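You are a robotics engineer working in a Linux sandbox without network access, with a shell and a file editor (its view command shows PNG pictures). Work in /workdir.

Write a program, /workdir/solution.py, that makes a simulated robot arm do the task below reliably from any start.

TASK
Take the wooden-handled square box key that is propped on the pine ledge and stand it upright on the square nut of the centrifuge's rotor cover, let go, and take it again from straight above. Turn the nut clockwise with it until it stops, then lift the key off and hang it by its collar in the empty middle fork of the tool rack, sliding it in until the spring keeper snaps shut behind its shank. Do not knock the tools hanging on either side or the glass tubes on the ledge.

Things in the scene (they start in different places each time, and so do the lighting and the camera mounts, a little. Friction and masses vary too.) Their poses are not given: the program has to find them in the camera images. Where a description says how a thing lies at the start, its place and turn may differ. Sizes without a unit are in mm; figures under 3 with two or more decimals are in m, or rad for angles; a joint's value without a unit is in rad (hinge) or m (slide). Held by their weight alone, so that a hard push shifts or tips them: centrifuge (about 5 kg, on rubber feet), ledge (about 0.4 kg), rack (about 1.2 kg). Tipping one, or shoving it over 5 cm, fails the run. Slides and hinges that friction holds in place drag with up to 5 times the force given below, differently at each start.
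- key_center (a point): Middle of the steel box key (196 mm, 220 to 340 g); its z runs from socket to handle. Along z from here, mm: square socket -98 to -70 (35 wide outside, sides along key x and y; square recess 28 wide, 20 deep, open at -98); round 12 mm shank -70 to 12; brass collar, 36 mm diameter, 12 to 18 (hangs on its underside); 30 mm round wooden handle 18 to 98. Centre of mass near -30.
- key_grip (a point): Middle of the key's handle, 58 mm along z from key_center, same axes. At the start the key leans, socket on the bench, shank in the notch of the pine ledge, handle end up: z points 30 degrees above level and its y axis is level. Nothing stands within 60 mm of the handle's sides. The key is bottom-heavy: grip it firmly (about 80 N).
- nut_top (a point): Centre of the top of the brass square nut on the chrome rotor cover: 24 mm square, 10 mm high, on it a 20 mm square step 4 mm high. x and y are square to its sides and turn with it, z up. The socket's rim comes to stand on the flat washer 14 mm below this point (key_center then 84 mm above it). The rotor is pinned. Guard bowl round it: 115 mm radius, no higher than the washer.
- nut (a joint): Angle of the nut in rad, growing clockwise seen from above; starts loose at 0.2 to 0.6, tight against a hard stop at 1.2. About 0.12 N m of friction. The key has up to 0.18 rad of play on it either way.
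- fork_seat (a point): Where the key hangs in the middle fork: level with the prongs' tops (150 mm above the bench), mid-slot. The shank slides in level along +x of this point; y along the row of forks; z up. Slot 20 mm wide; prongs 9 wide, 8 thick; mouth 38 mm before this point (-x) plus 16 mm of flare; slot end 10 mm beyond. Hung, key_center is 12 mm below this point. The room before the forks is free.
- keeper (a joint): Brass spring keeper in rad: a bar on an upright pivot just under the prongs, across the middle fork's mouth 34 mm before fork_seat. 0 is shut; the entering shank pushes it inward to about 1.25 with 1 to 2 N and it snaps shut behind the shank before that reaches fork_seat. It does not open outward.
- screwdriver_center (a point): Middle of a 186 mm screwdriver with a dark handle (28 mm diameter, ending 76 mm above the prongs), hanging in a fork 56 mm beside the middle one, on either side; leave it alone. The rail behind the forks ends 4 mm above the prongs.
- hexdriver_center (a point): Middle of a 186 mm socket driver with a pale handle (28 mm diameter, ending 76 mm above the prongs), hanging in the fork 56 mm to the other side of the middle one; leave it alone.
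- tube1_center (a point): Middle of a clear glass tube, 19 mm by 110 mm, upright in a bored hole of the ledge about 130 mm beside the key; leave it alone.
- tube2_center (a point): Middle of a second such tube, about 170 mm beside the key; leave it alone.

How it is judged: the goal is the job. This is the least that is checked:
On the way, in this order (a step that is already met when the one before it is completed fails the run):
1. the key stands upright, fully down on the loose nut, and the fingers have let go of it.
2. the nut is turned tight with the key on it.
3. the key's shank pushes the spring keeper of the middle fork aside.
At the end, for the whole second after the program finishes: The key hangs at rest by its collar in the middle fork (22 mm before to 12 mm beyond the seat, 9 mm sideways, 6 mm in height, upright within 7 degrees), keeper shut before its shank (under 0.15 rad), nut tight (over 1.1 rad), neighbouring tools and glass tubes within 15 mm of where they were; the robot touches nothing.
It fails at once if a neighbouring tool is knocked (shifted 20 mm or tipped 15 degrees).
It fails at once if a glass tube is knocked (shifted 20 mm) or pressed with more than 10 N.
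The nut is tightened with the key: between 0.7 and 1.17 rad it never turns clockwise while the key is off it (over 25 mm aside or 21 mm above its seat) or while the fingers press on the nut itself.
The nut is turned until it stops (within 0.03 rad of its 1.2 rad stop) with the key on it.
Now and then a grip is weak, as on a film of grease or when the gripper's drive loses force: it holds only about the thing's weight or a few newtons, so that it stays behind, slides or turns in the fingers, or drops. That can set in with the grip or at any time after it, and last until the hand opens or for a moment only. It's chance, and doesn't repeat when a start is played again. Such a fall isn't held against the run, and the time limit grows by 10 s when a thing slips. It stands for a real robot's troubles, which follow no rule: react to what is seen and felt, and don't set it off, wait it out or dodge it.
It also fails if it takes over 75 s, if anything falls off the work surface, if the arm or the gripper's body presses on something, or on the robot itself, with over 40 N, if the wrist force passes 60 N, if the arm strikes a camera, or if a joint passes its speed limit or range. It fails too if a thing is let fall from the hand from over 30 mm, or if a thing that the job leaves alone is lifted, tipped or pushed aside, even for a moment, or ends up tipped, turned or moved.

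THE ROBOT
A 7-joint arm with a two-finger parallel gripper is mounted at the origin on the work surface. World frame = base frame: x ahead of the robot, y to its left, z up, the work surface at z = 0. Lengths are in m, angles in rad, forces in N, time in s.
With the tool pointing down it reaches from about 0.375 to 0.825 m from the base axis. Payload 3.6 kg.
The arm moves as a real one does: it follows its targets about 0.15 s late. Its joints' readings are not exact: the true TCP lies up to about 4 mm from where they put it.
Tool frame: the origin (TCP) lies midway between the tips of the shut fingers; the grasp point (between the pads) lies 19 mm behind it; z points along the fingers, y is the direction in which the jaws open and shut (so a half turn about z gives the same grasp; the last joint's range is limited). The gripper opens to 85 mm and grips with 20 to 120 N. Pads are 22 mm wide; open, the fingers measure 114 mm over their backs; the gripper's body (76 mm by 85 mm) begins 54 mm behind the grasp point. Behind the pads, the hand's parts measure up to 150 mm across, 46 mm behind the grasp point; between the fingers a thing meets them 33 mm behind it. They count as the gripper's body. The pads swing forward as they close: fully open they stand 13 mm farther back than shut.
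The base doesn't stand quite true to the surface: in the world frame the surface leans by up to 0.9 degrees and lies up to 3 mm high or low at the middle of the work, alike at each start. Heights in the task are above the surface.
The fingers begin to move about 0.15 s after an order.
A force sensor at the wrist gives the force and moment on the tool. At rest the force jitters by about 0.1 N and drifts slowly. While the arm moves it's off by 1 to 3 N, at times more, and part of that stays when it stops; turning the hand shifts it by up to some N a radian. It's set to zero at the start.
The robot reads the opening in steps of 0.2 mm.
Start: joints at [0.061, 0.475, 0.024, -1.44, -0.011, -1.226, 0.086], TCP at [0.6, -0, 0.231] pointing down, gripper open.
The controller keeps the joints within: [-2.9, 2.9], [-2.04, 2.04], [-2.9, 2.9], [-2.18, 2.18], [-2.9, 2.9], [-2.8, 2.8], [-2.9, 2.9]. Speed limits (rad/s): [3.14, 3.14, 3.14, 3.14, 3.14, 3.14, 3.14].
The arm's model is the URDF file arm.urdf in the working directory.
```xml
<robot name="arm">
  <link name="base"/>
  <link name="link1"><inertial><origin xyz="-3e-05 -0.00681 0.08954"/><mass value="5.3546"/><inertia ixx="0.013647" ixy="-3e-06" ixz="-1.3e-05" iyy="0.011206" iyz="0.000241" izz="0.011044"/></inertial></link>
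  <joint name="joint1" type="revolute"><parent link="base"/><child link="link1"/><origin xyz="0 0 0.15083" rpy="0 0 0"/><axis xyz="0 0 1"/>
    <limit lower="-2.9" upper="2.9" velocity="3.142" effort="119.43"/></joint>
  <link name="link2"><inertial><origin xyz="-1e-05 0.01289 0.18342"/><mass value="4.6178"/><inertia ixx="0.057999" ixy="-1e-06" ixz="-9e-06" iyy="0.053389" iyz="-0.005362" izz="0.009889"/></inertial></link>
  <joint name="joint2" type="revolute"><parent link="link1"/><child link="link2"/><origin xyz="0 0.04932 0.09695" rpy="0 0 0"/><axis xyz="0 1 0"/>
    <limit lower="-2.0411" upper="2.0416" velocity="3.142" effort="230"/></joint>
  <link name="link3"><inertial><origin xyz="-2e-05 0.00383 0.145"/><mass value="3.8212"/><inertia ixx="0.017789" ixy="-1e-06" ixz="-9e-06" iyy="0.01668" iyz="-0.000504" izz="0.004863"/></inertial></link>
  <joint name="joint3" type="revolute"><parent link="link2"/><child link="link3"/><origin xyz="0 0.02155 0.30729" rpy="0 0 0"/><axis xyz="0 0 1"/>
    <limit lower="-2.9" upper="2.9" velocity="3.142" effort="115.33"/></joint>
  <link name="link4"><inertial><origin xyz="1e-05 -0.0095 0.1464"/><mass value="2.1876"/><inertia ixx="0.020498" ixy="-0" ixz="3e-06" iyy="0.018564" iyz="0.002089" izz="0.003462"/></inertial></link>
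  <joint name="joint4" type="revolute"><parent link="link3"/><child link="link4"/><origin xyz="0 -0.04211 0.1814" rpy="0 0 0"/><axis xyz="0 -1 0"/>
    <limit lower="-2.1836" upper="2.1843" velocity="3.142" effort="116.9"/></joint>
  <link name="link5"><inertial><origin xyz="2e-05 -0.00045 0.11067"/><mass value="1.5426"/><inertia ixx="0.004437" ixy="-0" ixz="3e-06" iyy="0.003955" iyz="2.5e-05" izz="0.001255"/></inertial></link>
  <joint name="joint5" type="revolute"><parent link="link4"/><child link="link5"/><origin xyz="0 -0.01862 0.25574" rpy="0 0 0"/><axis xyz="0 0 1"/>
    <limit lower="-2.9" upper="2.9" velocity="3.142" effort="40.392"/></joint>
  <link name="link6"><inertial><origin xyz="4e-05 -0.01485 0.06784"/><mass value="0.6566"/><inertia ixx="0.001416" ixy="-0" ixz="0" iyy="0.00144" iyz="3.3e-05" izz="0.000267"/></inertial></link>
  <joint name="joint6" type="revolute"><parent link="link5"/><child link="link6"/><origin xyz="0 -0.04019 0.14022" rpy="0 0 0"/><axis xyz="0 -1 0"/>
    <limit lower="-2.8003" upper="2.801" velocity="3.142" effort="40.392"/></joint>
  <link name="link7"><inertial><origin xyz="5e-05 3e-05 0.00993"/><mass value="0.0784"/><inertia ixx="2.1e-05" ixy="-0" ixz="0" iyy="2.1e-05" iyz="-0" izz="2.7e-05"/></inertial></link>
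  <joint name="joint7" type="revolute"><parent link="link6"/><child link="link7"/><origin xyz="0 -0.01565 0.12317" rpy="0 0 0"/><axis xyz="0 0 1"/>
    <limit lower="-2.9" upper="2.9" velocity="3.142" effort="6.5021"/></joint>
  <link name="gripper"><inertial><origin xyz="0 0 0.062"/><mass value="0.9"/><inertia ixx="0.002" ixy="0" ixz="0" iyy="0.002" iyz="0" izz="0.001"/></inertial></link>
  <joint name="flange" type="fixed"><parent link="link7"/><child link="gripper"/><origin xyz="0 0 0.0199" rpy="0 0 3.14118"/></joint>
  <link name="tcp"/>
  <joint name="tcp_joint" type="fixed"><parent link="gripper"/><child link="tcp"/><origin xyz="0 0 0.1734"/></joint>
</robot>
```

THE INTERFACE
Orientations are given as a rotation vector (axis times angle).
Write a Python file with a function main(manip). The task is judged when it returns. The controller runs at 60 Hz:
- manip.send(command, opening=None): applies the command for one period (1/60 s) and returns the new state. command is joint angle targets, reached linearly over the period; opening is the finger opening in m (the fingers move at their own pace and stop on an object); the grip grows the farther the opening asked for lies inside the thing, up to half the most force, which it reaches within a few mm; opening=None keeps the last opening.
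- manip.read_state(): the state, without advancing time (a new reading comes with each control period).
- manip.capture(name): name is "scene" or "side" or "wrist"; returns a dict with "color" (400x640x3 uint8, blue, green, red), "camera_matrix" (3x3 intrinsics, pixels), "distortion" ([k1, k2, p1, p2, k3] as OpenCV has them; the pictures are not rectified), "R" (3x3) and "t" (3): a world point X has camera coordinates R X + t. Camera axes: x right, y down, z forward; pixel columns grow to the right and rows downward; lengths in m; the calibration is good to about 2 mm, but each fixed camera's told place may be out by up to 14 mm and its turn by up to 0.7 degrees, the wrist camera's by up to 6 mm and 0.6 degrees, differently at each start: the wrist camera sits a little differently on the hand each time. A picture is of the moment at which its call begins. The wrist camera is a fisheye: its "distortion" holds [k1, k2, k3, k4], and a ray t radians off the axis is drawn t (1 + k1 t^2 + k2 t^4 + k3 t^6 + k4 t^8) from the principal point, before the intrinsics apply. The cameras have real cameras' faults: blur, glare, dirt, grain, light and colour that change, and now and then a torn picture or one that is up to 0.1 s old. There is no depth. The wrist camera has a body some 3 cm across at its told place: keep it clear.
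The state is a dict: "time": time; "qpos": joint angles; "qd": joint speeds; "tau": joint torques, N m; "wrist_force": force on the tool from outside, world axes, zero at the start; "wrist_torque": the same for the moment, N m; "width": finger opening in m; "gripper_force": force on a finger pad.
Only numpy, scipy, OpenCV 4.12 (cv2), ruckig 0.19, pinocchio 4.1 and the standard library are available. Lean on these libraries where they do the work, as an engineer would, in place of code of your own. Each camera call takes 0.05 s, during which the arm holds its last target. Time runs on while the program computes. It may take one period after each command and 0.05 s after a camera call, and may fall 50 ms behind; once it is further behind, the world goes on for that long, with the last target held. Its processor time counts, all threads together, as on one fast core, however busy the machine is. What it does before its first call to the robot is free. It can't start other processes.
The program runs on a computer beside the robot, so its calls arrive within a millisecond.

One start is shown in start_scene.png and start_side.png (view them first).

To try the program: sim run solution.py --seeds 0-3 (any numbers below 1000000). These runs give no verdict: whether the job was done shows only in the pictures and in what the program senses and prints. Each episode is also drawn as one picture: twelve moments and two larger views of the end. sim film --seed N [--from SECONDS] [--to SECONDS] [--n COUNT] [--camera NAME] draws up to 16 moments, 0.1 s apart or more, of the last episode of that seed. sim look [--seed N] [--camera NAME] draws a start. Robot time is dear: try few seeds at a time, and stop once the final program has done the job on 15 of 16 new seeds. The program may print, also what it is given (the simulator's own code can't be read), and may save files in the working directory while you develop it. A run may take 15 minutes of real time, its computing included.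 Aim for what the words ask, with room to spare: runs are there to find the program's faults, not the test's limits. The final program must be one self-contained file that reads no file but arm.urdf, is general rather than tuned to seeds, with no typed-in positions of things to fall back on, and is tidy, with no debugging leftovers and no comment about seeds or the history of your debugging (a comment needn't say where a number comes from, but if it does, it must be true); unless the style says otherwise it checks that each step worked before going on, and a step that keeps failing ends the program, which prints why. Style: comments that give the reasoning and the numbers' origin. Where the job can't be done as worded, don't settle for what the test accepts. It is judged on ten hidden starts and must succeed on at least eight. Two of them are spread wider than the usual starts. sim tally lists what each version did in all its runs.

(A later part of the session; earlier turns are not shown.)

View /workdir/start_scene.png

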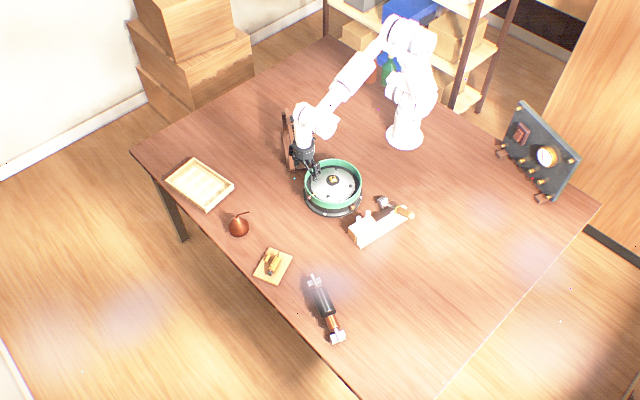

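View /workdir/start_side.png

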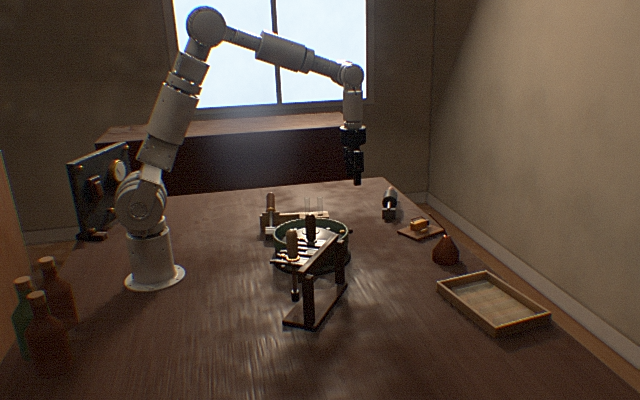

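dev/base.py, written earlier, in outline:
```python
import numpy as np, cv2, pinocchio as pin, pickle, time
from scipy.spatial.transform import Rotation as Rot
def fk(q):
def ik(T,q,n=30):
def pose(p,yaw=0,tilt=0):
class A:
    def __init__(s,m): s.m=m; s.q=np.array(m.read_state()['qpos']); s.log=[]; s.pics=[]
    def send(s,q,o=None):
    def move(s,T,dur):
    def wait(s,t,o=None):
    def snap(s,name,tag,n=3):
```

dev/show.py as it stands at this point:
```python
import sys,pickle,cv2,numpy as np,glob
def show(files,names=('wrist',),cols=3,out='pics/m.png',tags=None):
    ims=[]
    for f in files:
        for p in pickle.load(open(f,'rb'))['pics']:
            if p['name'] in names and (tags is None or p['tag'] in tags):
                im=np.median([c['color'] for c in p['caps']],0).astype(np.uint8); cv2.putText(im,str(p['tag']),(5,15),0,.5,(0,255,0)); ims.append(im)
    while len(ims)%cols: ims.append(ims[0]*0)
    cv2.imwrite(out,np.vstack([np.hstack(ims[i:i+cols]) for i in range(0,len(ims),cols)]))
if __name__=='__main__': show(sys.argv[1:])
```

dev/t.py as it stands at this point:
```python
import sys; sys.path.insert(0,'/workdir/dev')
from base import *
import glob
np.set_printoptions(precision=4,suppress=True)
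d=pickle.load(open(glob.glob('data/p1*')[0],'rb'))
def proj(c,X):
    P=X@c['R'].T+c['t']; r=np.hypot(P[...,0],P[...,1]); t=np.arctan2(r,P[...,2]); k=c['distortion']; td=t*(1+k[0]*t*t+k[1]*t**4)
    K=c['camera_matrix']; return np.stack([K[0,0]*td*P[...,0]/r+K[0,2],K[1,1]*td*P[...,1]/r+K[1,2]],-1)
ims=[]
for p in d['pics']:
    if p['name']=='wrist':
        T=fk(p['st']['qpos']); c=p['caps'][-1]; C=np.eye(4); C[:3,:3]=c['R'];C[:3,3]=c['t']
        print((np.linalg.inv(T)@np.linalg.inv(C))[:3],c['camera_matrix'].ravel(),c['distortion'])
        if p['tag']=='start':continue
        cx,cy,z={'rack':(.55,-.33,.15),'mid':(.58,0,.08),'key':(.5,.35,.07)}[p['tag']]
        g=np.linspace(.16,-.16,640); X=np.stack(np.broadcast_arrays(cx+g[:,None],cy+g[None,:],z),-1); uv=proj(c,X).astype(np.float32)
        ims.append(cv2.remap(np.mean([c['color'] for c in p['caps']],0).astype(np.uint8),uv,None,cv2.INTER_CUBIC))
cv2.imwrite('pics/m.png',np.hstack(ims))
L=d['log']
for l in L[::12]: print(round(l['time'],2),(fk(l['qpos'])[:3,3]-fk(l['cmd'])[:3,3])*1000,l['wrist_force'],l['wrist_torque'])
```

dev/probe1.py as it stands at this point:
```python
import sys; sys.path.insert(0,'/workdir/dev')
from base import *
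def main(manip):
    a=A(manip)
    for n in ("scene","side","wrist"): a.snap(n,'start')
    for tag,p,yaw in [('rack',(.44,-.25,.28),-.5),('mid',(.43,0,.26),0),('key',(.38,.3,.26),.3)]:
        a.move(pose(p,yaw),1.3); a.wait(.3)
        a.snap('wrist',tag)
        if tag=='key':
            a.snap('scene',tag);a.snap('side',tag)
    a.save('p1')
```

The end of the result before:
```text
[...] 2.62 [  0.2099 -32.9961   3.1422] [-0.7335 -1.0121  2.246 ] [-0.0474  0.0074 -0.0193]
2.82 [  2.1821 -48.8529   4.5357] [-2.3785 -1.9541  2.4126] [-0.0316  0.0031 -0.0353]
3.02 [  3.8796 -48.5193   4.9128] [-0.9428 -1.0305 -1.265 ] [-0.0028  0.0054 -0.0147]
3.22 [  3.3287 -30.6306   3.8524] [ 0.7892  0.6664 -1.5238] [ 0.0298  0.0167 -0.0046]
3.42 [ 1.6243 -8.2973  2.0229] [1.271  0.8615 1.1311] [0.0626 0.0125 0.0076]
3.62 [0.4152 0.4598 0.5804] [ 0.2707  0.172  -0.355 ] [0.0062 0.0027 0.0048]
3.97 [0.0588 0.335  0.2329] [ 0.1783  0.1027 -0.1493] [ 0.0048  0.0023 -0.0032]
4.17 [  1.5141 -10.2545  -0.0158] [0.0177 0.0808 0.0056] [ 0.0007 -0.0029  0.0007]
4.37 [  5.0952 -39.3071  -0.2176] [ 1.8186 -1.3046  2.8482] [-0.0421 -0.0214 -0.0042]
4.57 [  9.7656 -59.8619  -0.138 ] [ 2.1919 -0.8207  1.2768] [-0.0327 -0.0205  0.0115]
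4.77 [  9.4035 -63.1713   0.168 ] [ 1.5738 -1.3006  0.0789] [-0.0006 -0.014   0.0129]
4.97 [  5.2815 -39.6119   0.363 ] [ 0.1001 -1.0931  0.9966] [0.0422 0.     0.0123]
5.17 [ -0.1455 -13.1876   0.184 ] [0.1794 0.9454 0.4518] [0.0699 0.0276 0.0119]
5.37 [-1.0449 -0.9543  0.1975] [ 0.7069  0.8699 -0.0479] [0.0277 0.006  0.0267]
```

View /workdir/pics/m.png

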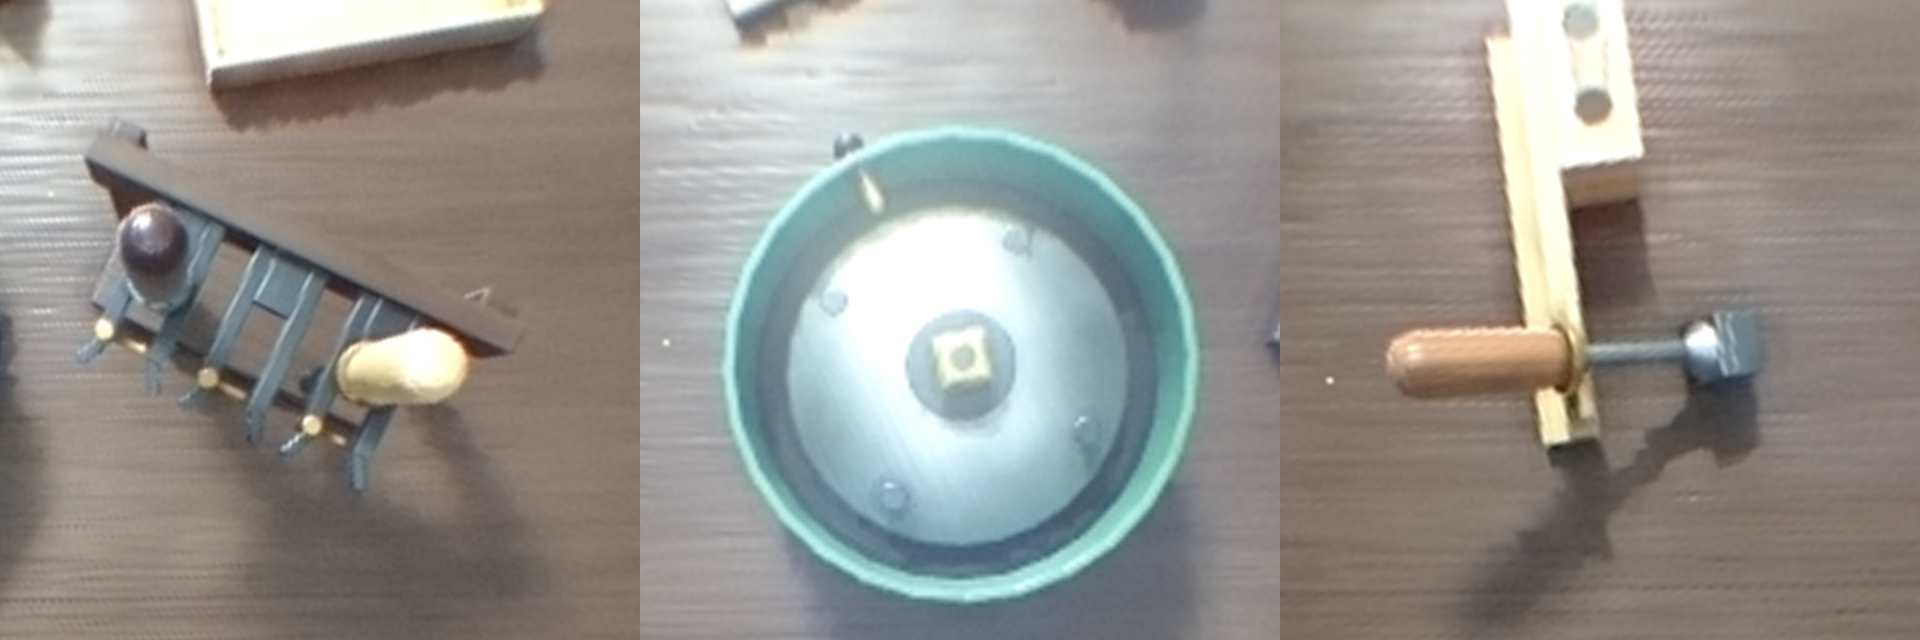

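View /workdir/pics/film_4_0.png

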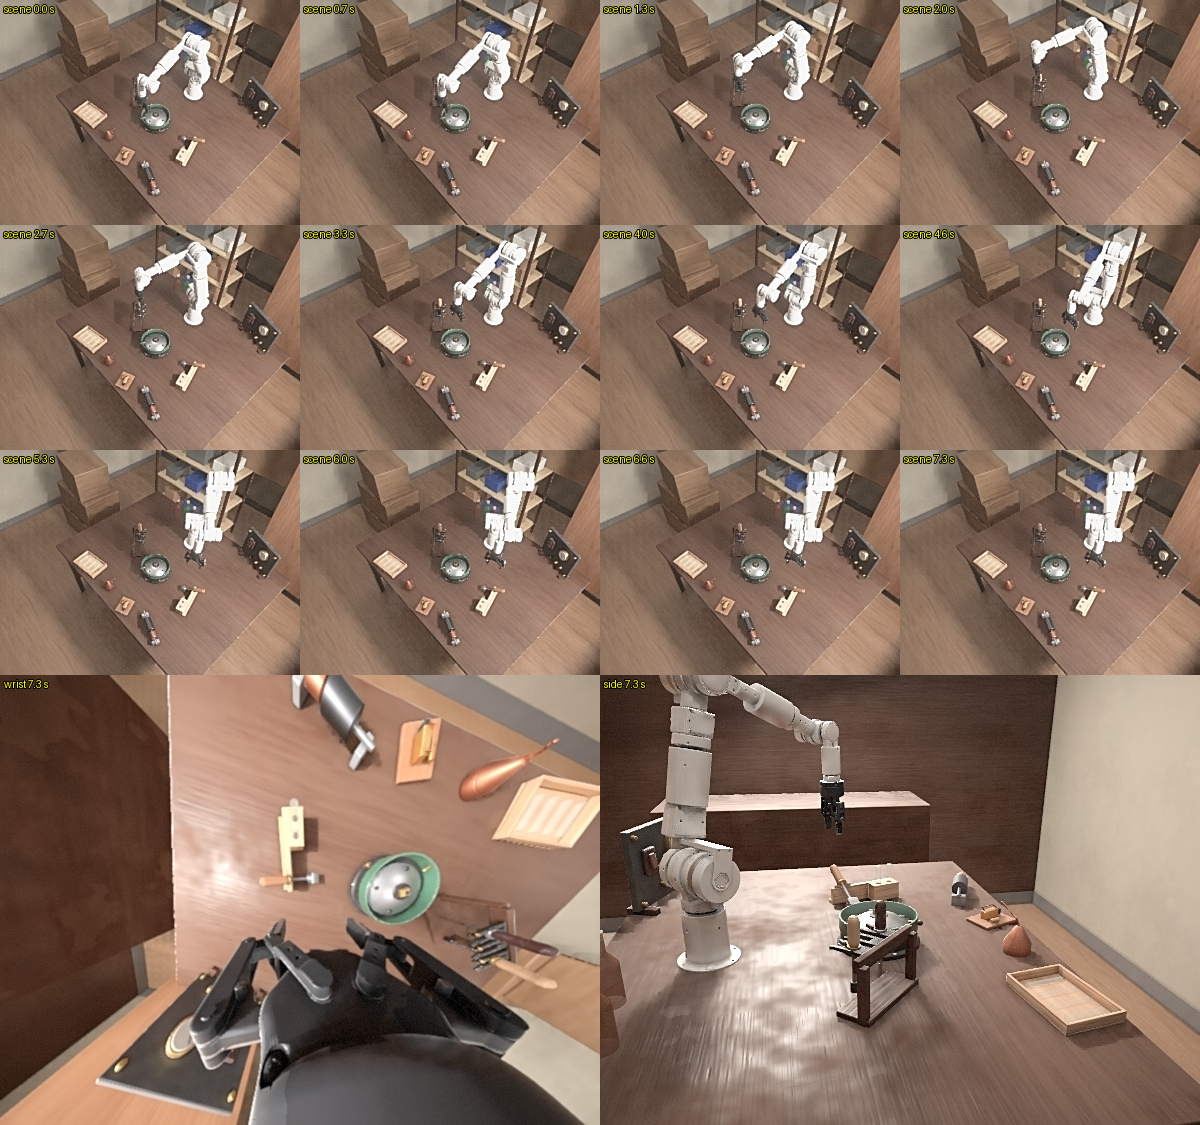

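```bash
cd /workdir; cat > dev/probe2.py <<'E'
import sys; sys.path.insert(0,'/workdir/dev')
from base import *
def main(manip):
    a=A(manip)
    def look(tag,p,yaw,tilt=0,t=1.2):
        a.move(pose(p,yaw,tilt),t); a.wait(.5); a.snap('wrist',tag,5)
    y=-.42; d=np.array([np.cos(y),np.sin(y),0]); s=np.array([.545,-.305,0]); Z=np.array([0,0,1.])
    look('r0',s-.1*d+.27*Z,y,t=1.5)
    look('r1',s-.11*d+.18*Z,y,t=.8)
    look('r2',s-.11*d+.18*Z,y,-.7,t=1)
    look('r3',s-.1*d+.27*Z,y,t=1)
    look('r4',s+.27*Z,y+1.4,t=1.3)
    look('c0',(.563,-.07,.15),1.2,t=1.4)
    look('c1',(.563,.07,.15),-1.2,t=2)
    look('c2',(.49,0,.14),0)
    look('c3',(.5,0,.2),0,-.6)
    look('c4',(.48,0,.27),0)
    look('k0',(.41,.36,.17),0,t=1.5)
    look('k1',(.48,.43,.17),-1.4,t=1.3)
    a.snap('side','k1');a.snap('scene','k1')
    a.save('p2')
E
sim run dev/probe2.py --seeds 1; python3 -c "
import sys,glob;sys.path.insert(0,'dev')
from show import *
show(sorted(glob.glob('data/p2*')))"
```

View /workdir/pics/m.png

```text
seed 1: ran (26.06 s, 0.06 s of it while the program computed)
  peaks (forces smoothed over 0.04 s; joint_speed as a share of its limit): {'wrist_N': 4.18, 'joint_speed': 0.78}
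  printed:
    /workdir/data/p2_69419.pkl
seed 1 drawn, picture: /workdir/pics/film_5_1.png
1 run
```

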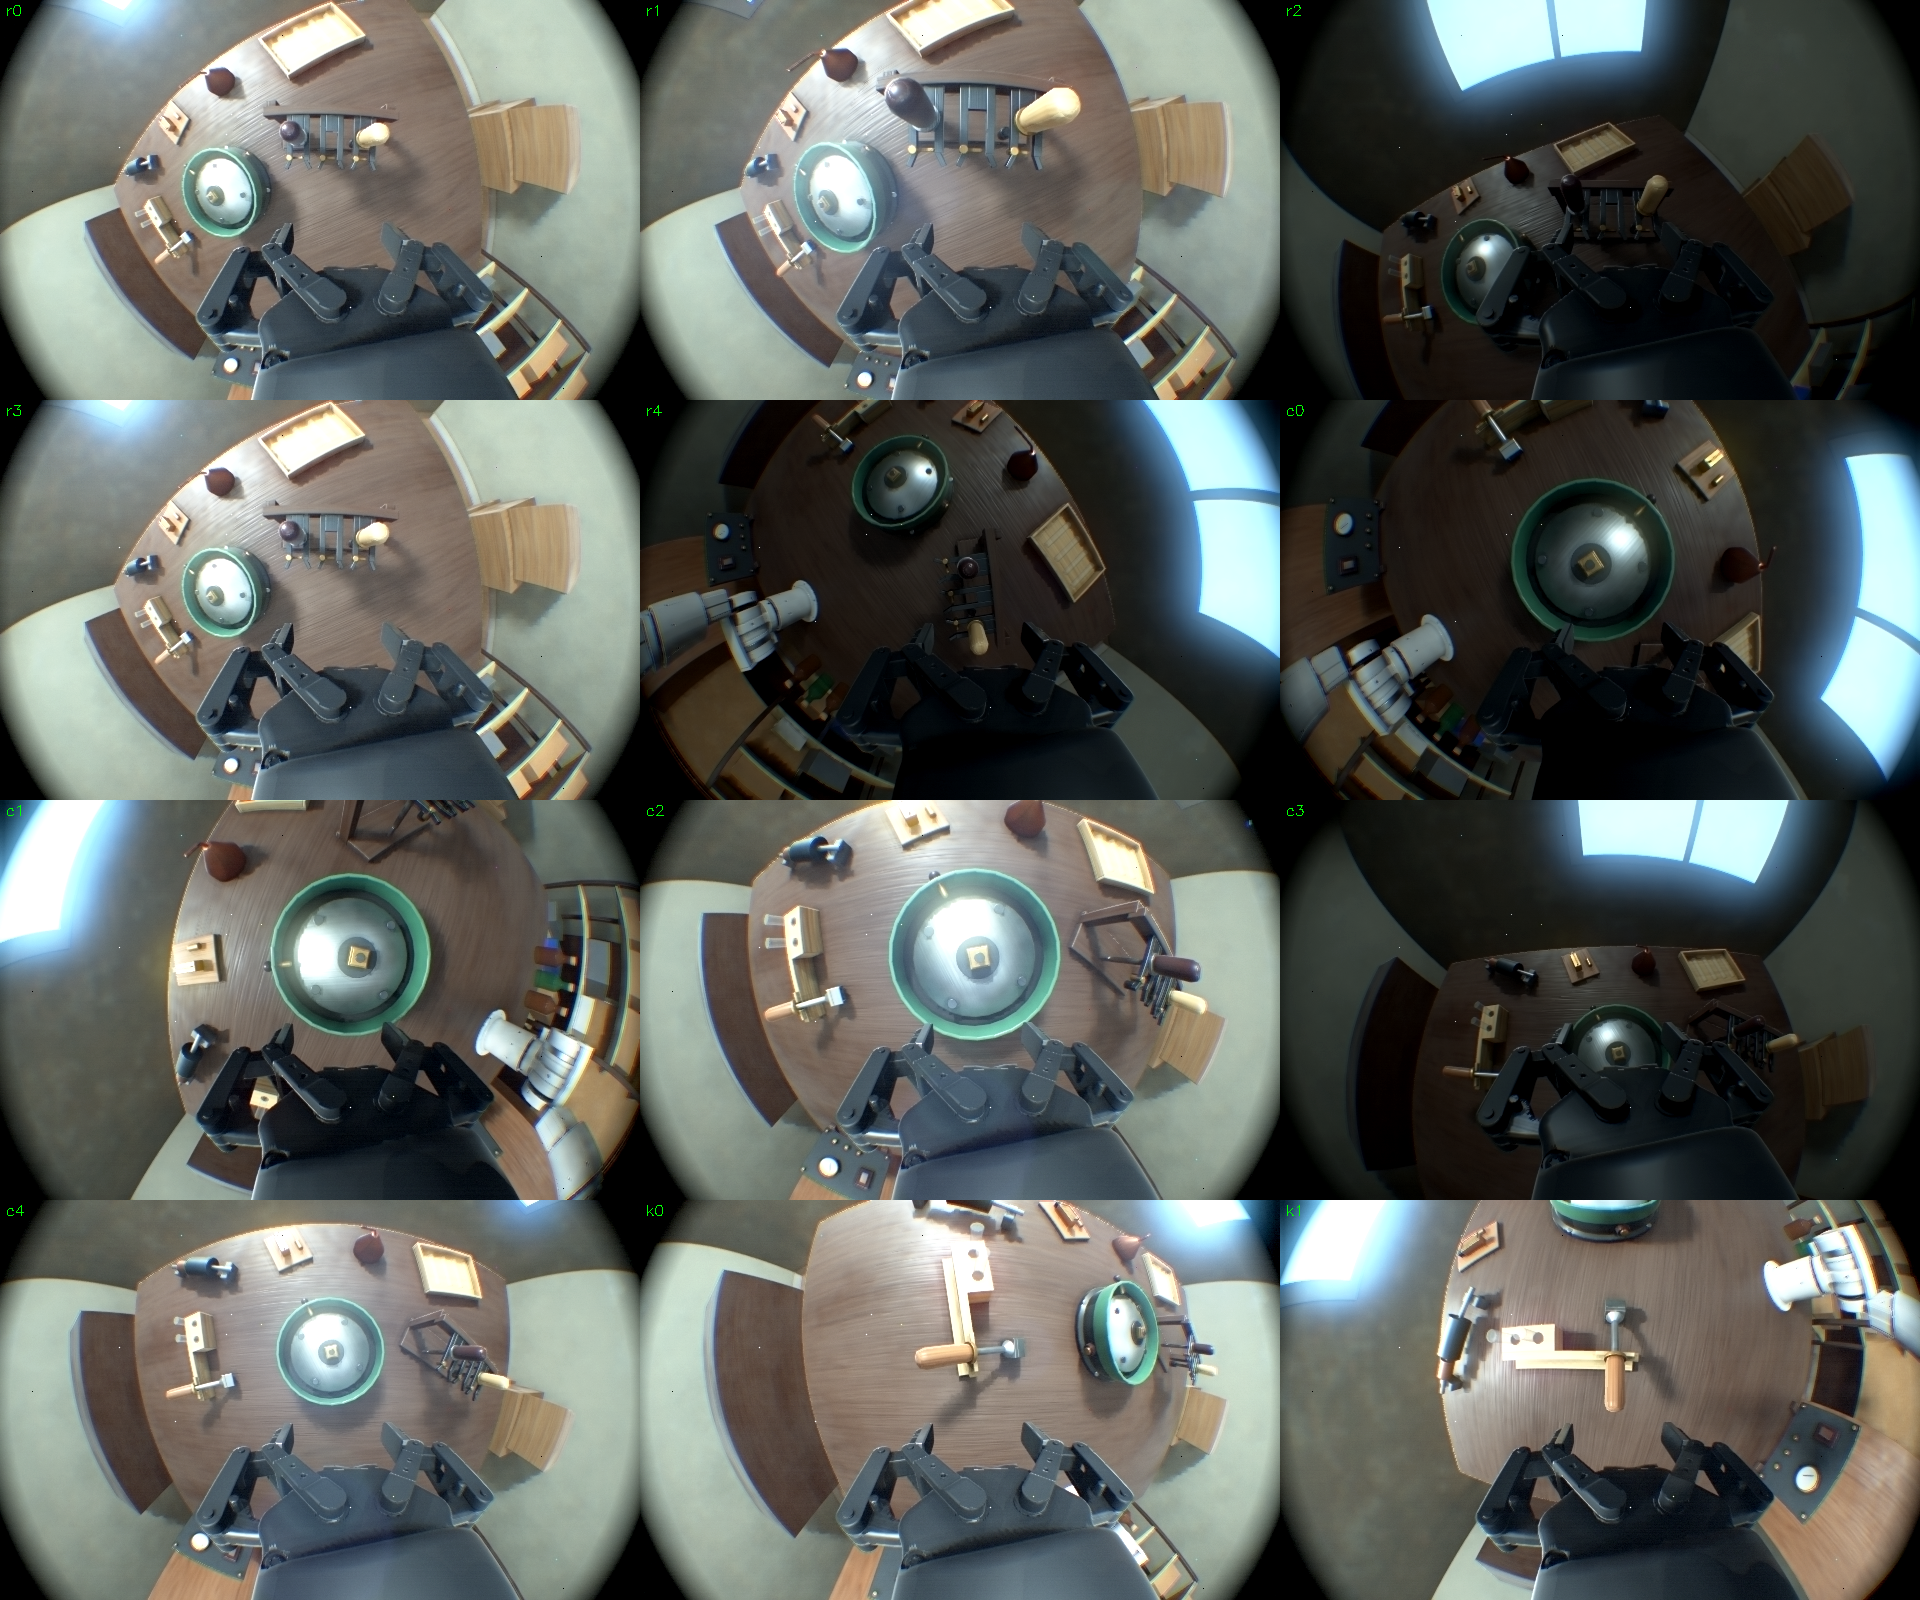

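```bash
cd /workdir; cat >> dev/base.py <<'E'
def proj(c,X):
    P=X@c['R'].T+c['t'];K=c['camera_matrix'];k=c['distortion']
    if len(k)==5:
        x=P[...,:2]/P[...,2:]; r2=(x*x).sum(-1,keepdims=True); return x*(1+k[0]*r2+k[1]*r2*r2)*[K[0,0],K[1,1]]+K[:2,2]
    r=np.hypot(P[...,0],P[...,1]); t=np.arctan2(r,P[...,2]); td=t*(1+k[0]*t*t+k[1]*t**4)
    return np.stack([K[0,0]*td*P[...,0]/r+K[0,2],K[1,1]*td*P[...,1]/r+K[1,2]],-1)
def rect(p,c0,yaw,half,n=640,grid=True):
    g=np.linspace(half,-half,n); d=np.array([np.cos(yaw),np.sin(yaw),0]); e=np.array([-d[1],d[0],0])
    X=np.array(c0)+g[:,None,None]*d+g[None,:,None]*e
    im=cv2.remap(np.mean([c['color'] for c in p['caps']],0).astype(np.float32),proj(p['caps'][-1],X).astype(np.float32),None,cv2.INTER_CUBIC)
    im=(np.clip(im/np.percentile(im,99),0,1)**.7*255).astype(np.uint8)
    if grid:
        for v in np.arange(-.2,.2,.01):
            k=int(round((half-v)/2/half*(n-1))); cv2.line(im,(k,0),(k,8),(0,255,0)); cv2.line(im,(0,k),(8,k),(0,255,0))
    return im
E
cat > dev/t.py <<'E'
import sys; sys.path.insert(0,'/workdir/dev')
from base import *
d={p['tag']:p for p in pickle.load(open('data/p2_69419.pkl','rb'))['pics'] if p['name']=='wrist'}
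a=[rect(d[t],(.545,-.305,.15),-.42,.128) for t in('r1','r2','r4')]
b=[rect(d['c1'],(.563,0,.1),0,.128),rect(d['k0'],(.48,.36,.07),0,.128),rect(d['k1'],(.48,.36,.07),0,.128)]
cv2.imwrite('pics/m.png',np.vstack([np.hstack(a),np.hstack(b)]))
E
python3 dev/t.py
```

View /workdir/pics/m.png

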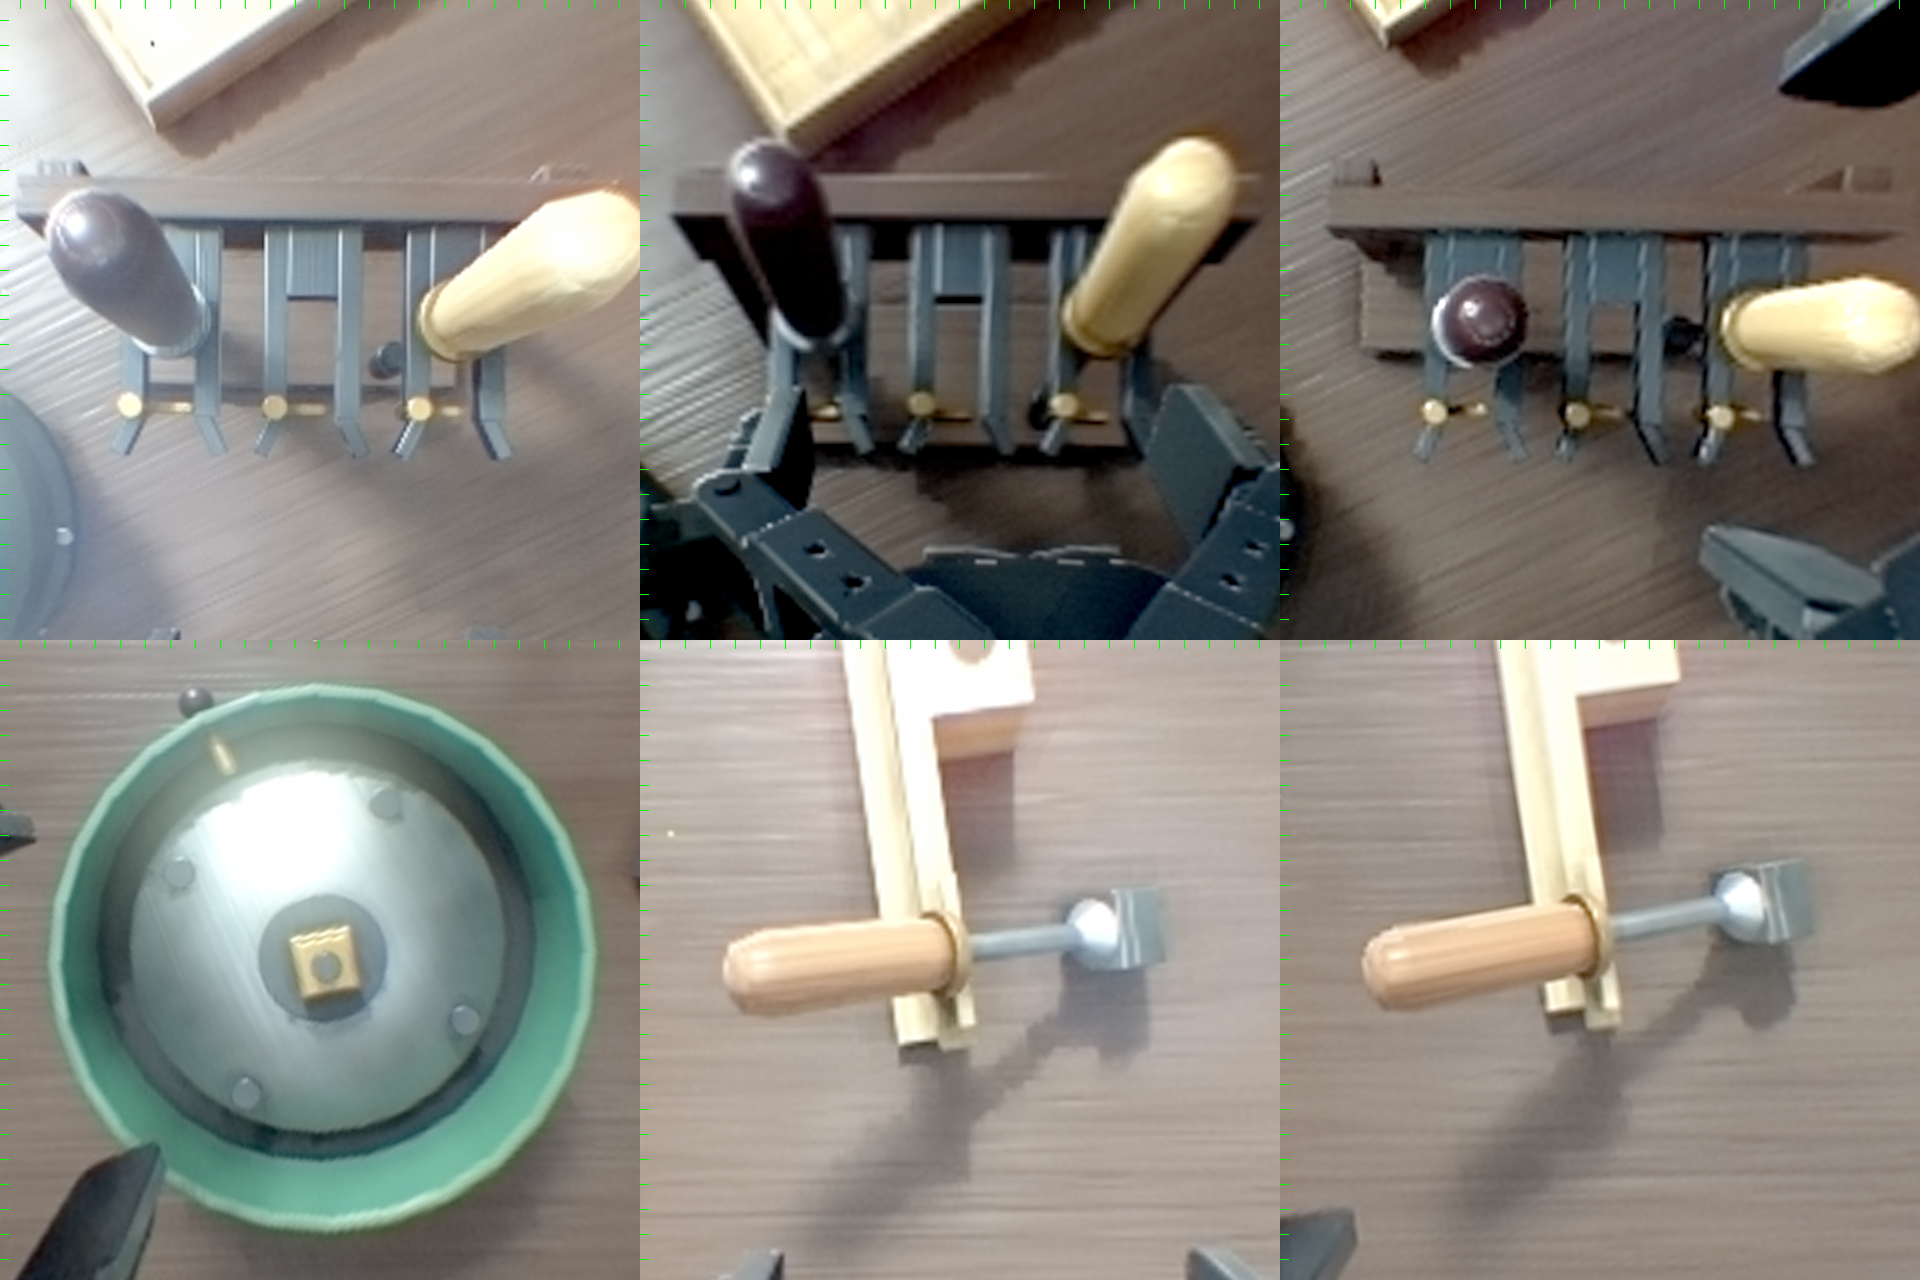

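```bash
cd /workdir; cat > dev/probe1.py <<'E'
import sys; sys.path.insert(0,'/workdir/dev')
from base import *
def main(manip):
    a=A(manip)
    a.snap('scene','start',4)
    a.move(pose((.56,0,.28),0),.5)
    for tag,p,yaw,t in [('rack',(.44,-.26,.27),-.5,1.2),('key',(.47,.42,.25),-1.57,2.2)]:
        a.move(pose(p,yaw),t); a.wait(.45)
        a.snap('wrist',tag,4)
    a.save('s')
E
sim run dev/probe1.py --seeds 2-13 | grep -E "pkl|seed.*ran|fail"; python3 -c "
import sys,glob;sys.path.insert(0,'dev')
from show import *
show(sorted(glob.glob('data/s_*')),tags=('rack',),cols=3,out='pics/m.png')
show(sorted(glob.glob('data/s_*')),tags=('key',),cols=3,out='pics/m2.png')"
```

View /workdir/pics/m.png

View /workdir/pics/m2.png

```text
seed 2: ran (6.7 s)
    /workdir/data/s_69646.pkl
seed 3: ran (6.7 s)
    /workdir/data/s_69602.pkl
seed 4: ran (6.7 s)
    /workdir/data/s_69588.pkl
seed 5: ran (6.7 s)
    /workdir/data/s_69589.pkl
seed 6: ran (6.7 s)
    /workdir/data/s_69542.pkl
seed 7: ran (6.7 s)
    /workdir/data/s_69700.pkl
seed 8: ran (6.7 s)
    /workdir/data/s_69530.pkl
seed 9: ran (6.7 s)
    /workdir/data/s_69611.pkl
seed 10: ran (6.7 s)
    /workdir/data/s_69424.pkl
seed 11: ran (6.7 s)
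    /workdir/data/s_69556.pkl
seed 12: ran (6.7 s)
    /workdir/data/s_69699.pkl
seed 13: ran (6.7 s)
    /workdir/data/s_69446.pkl
```

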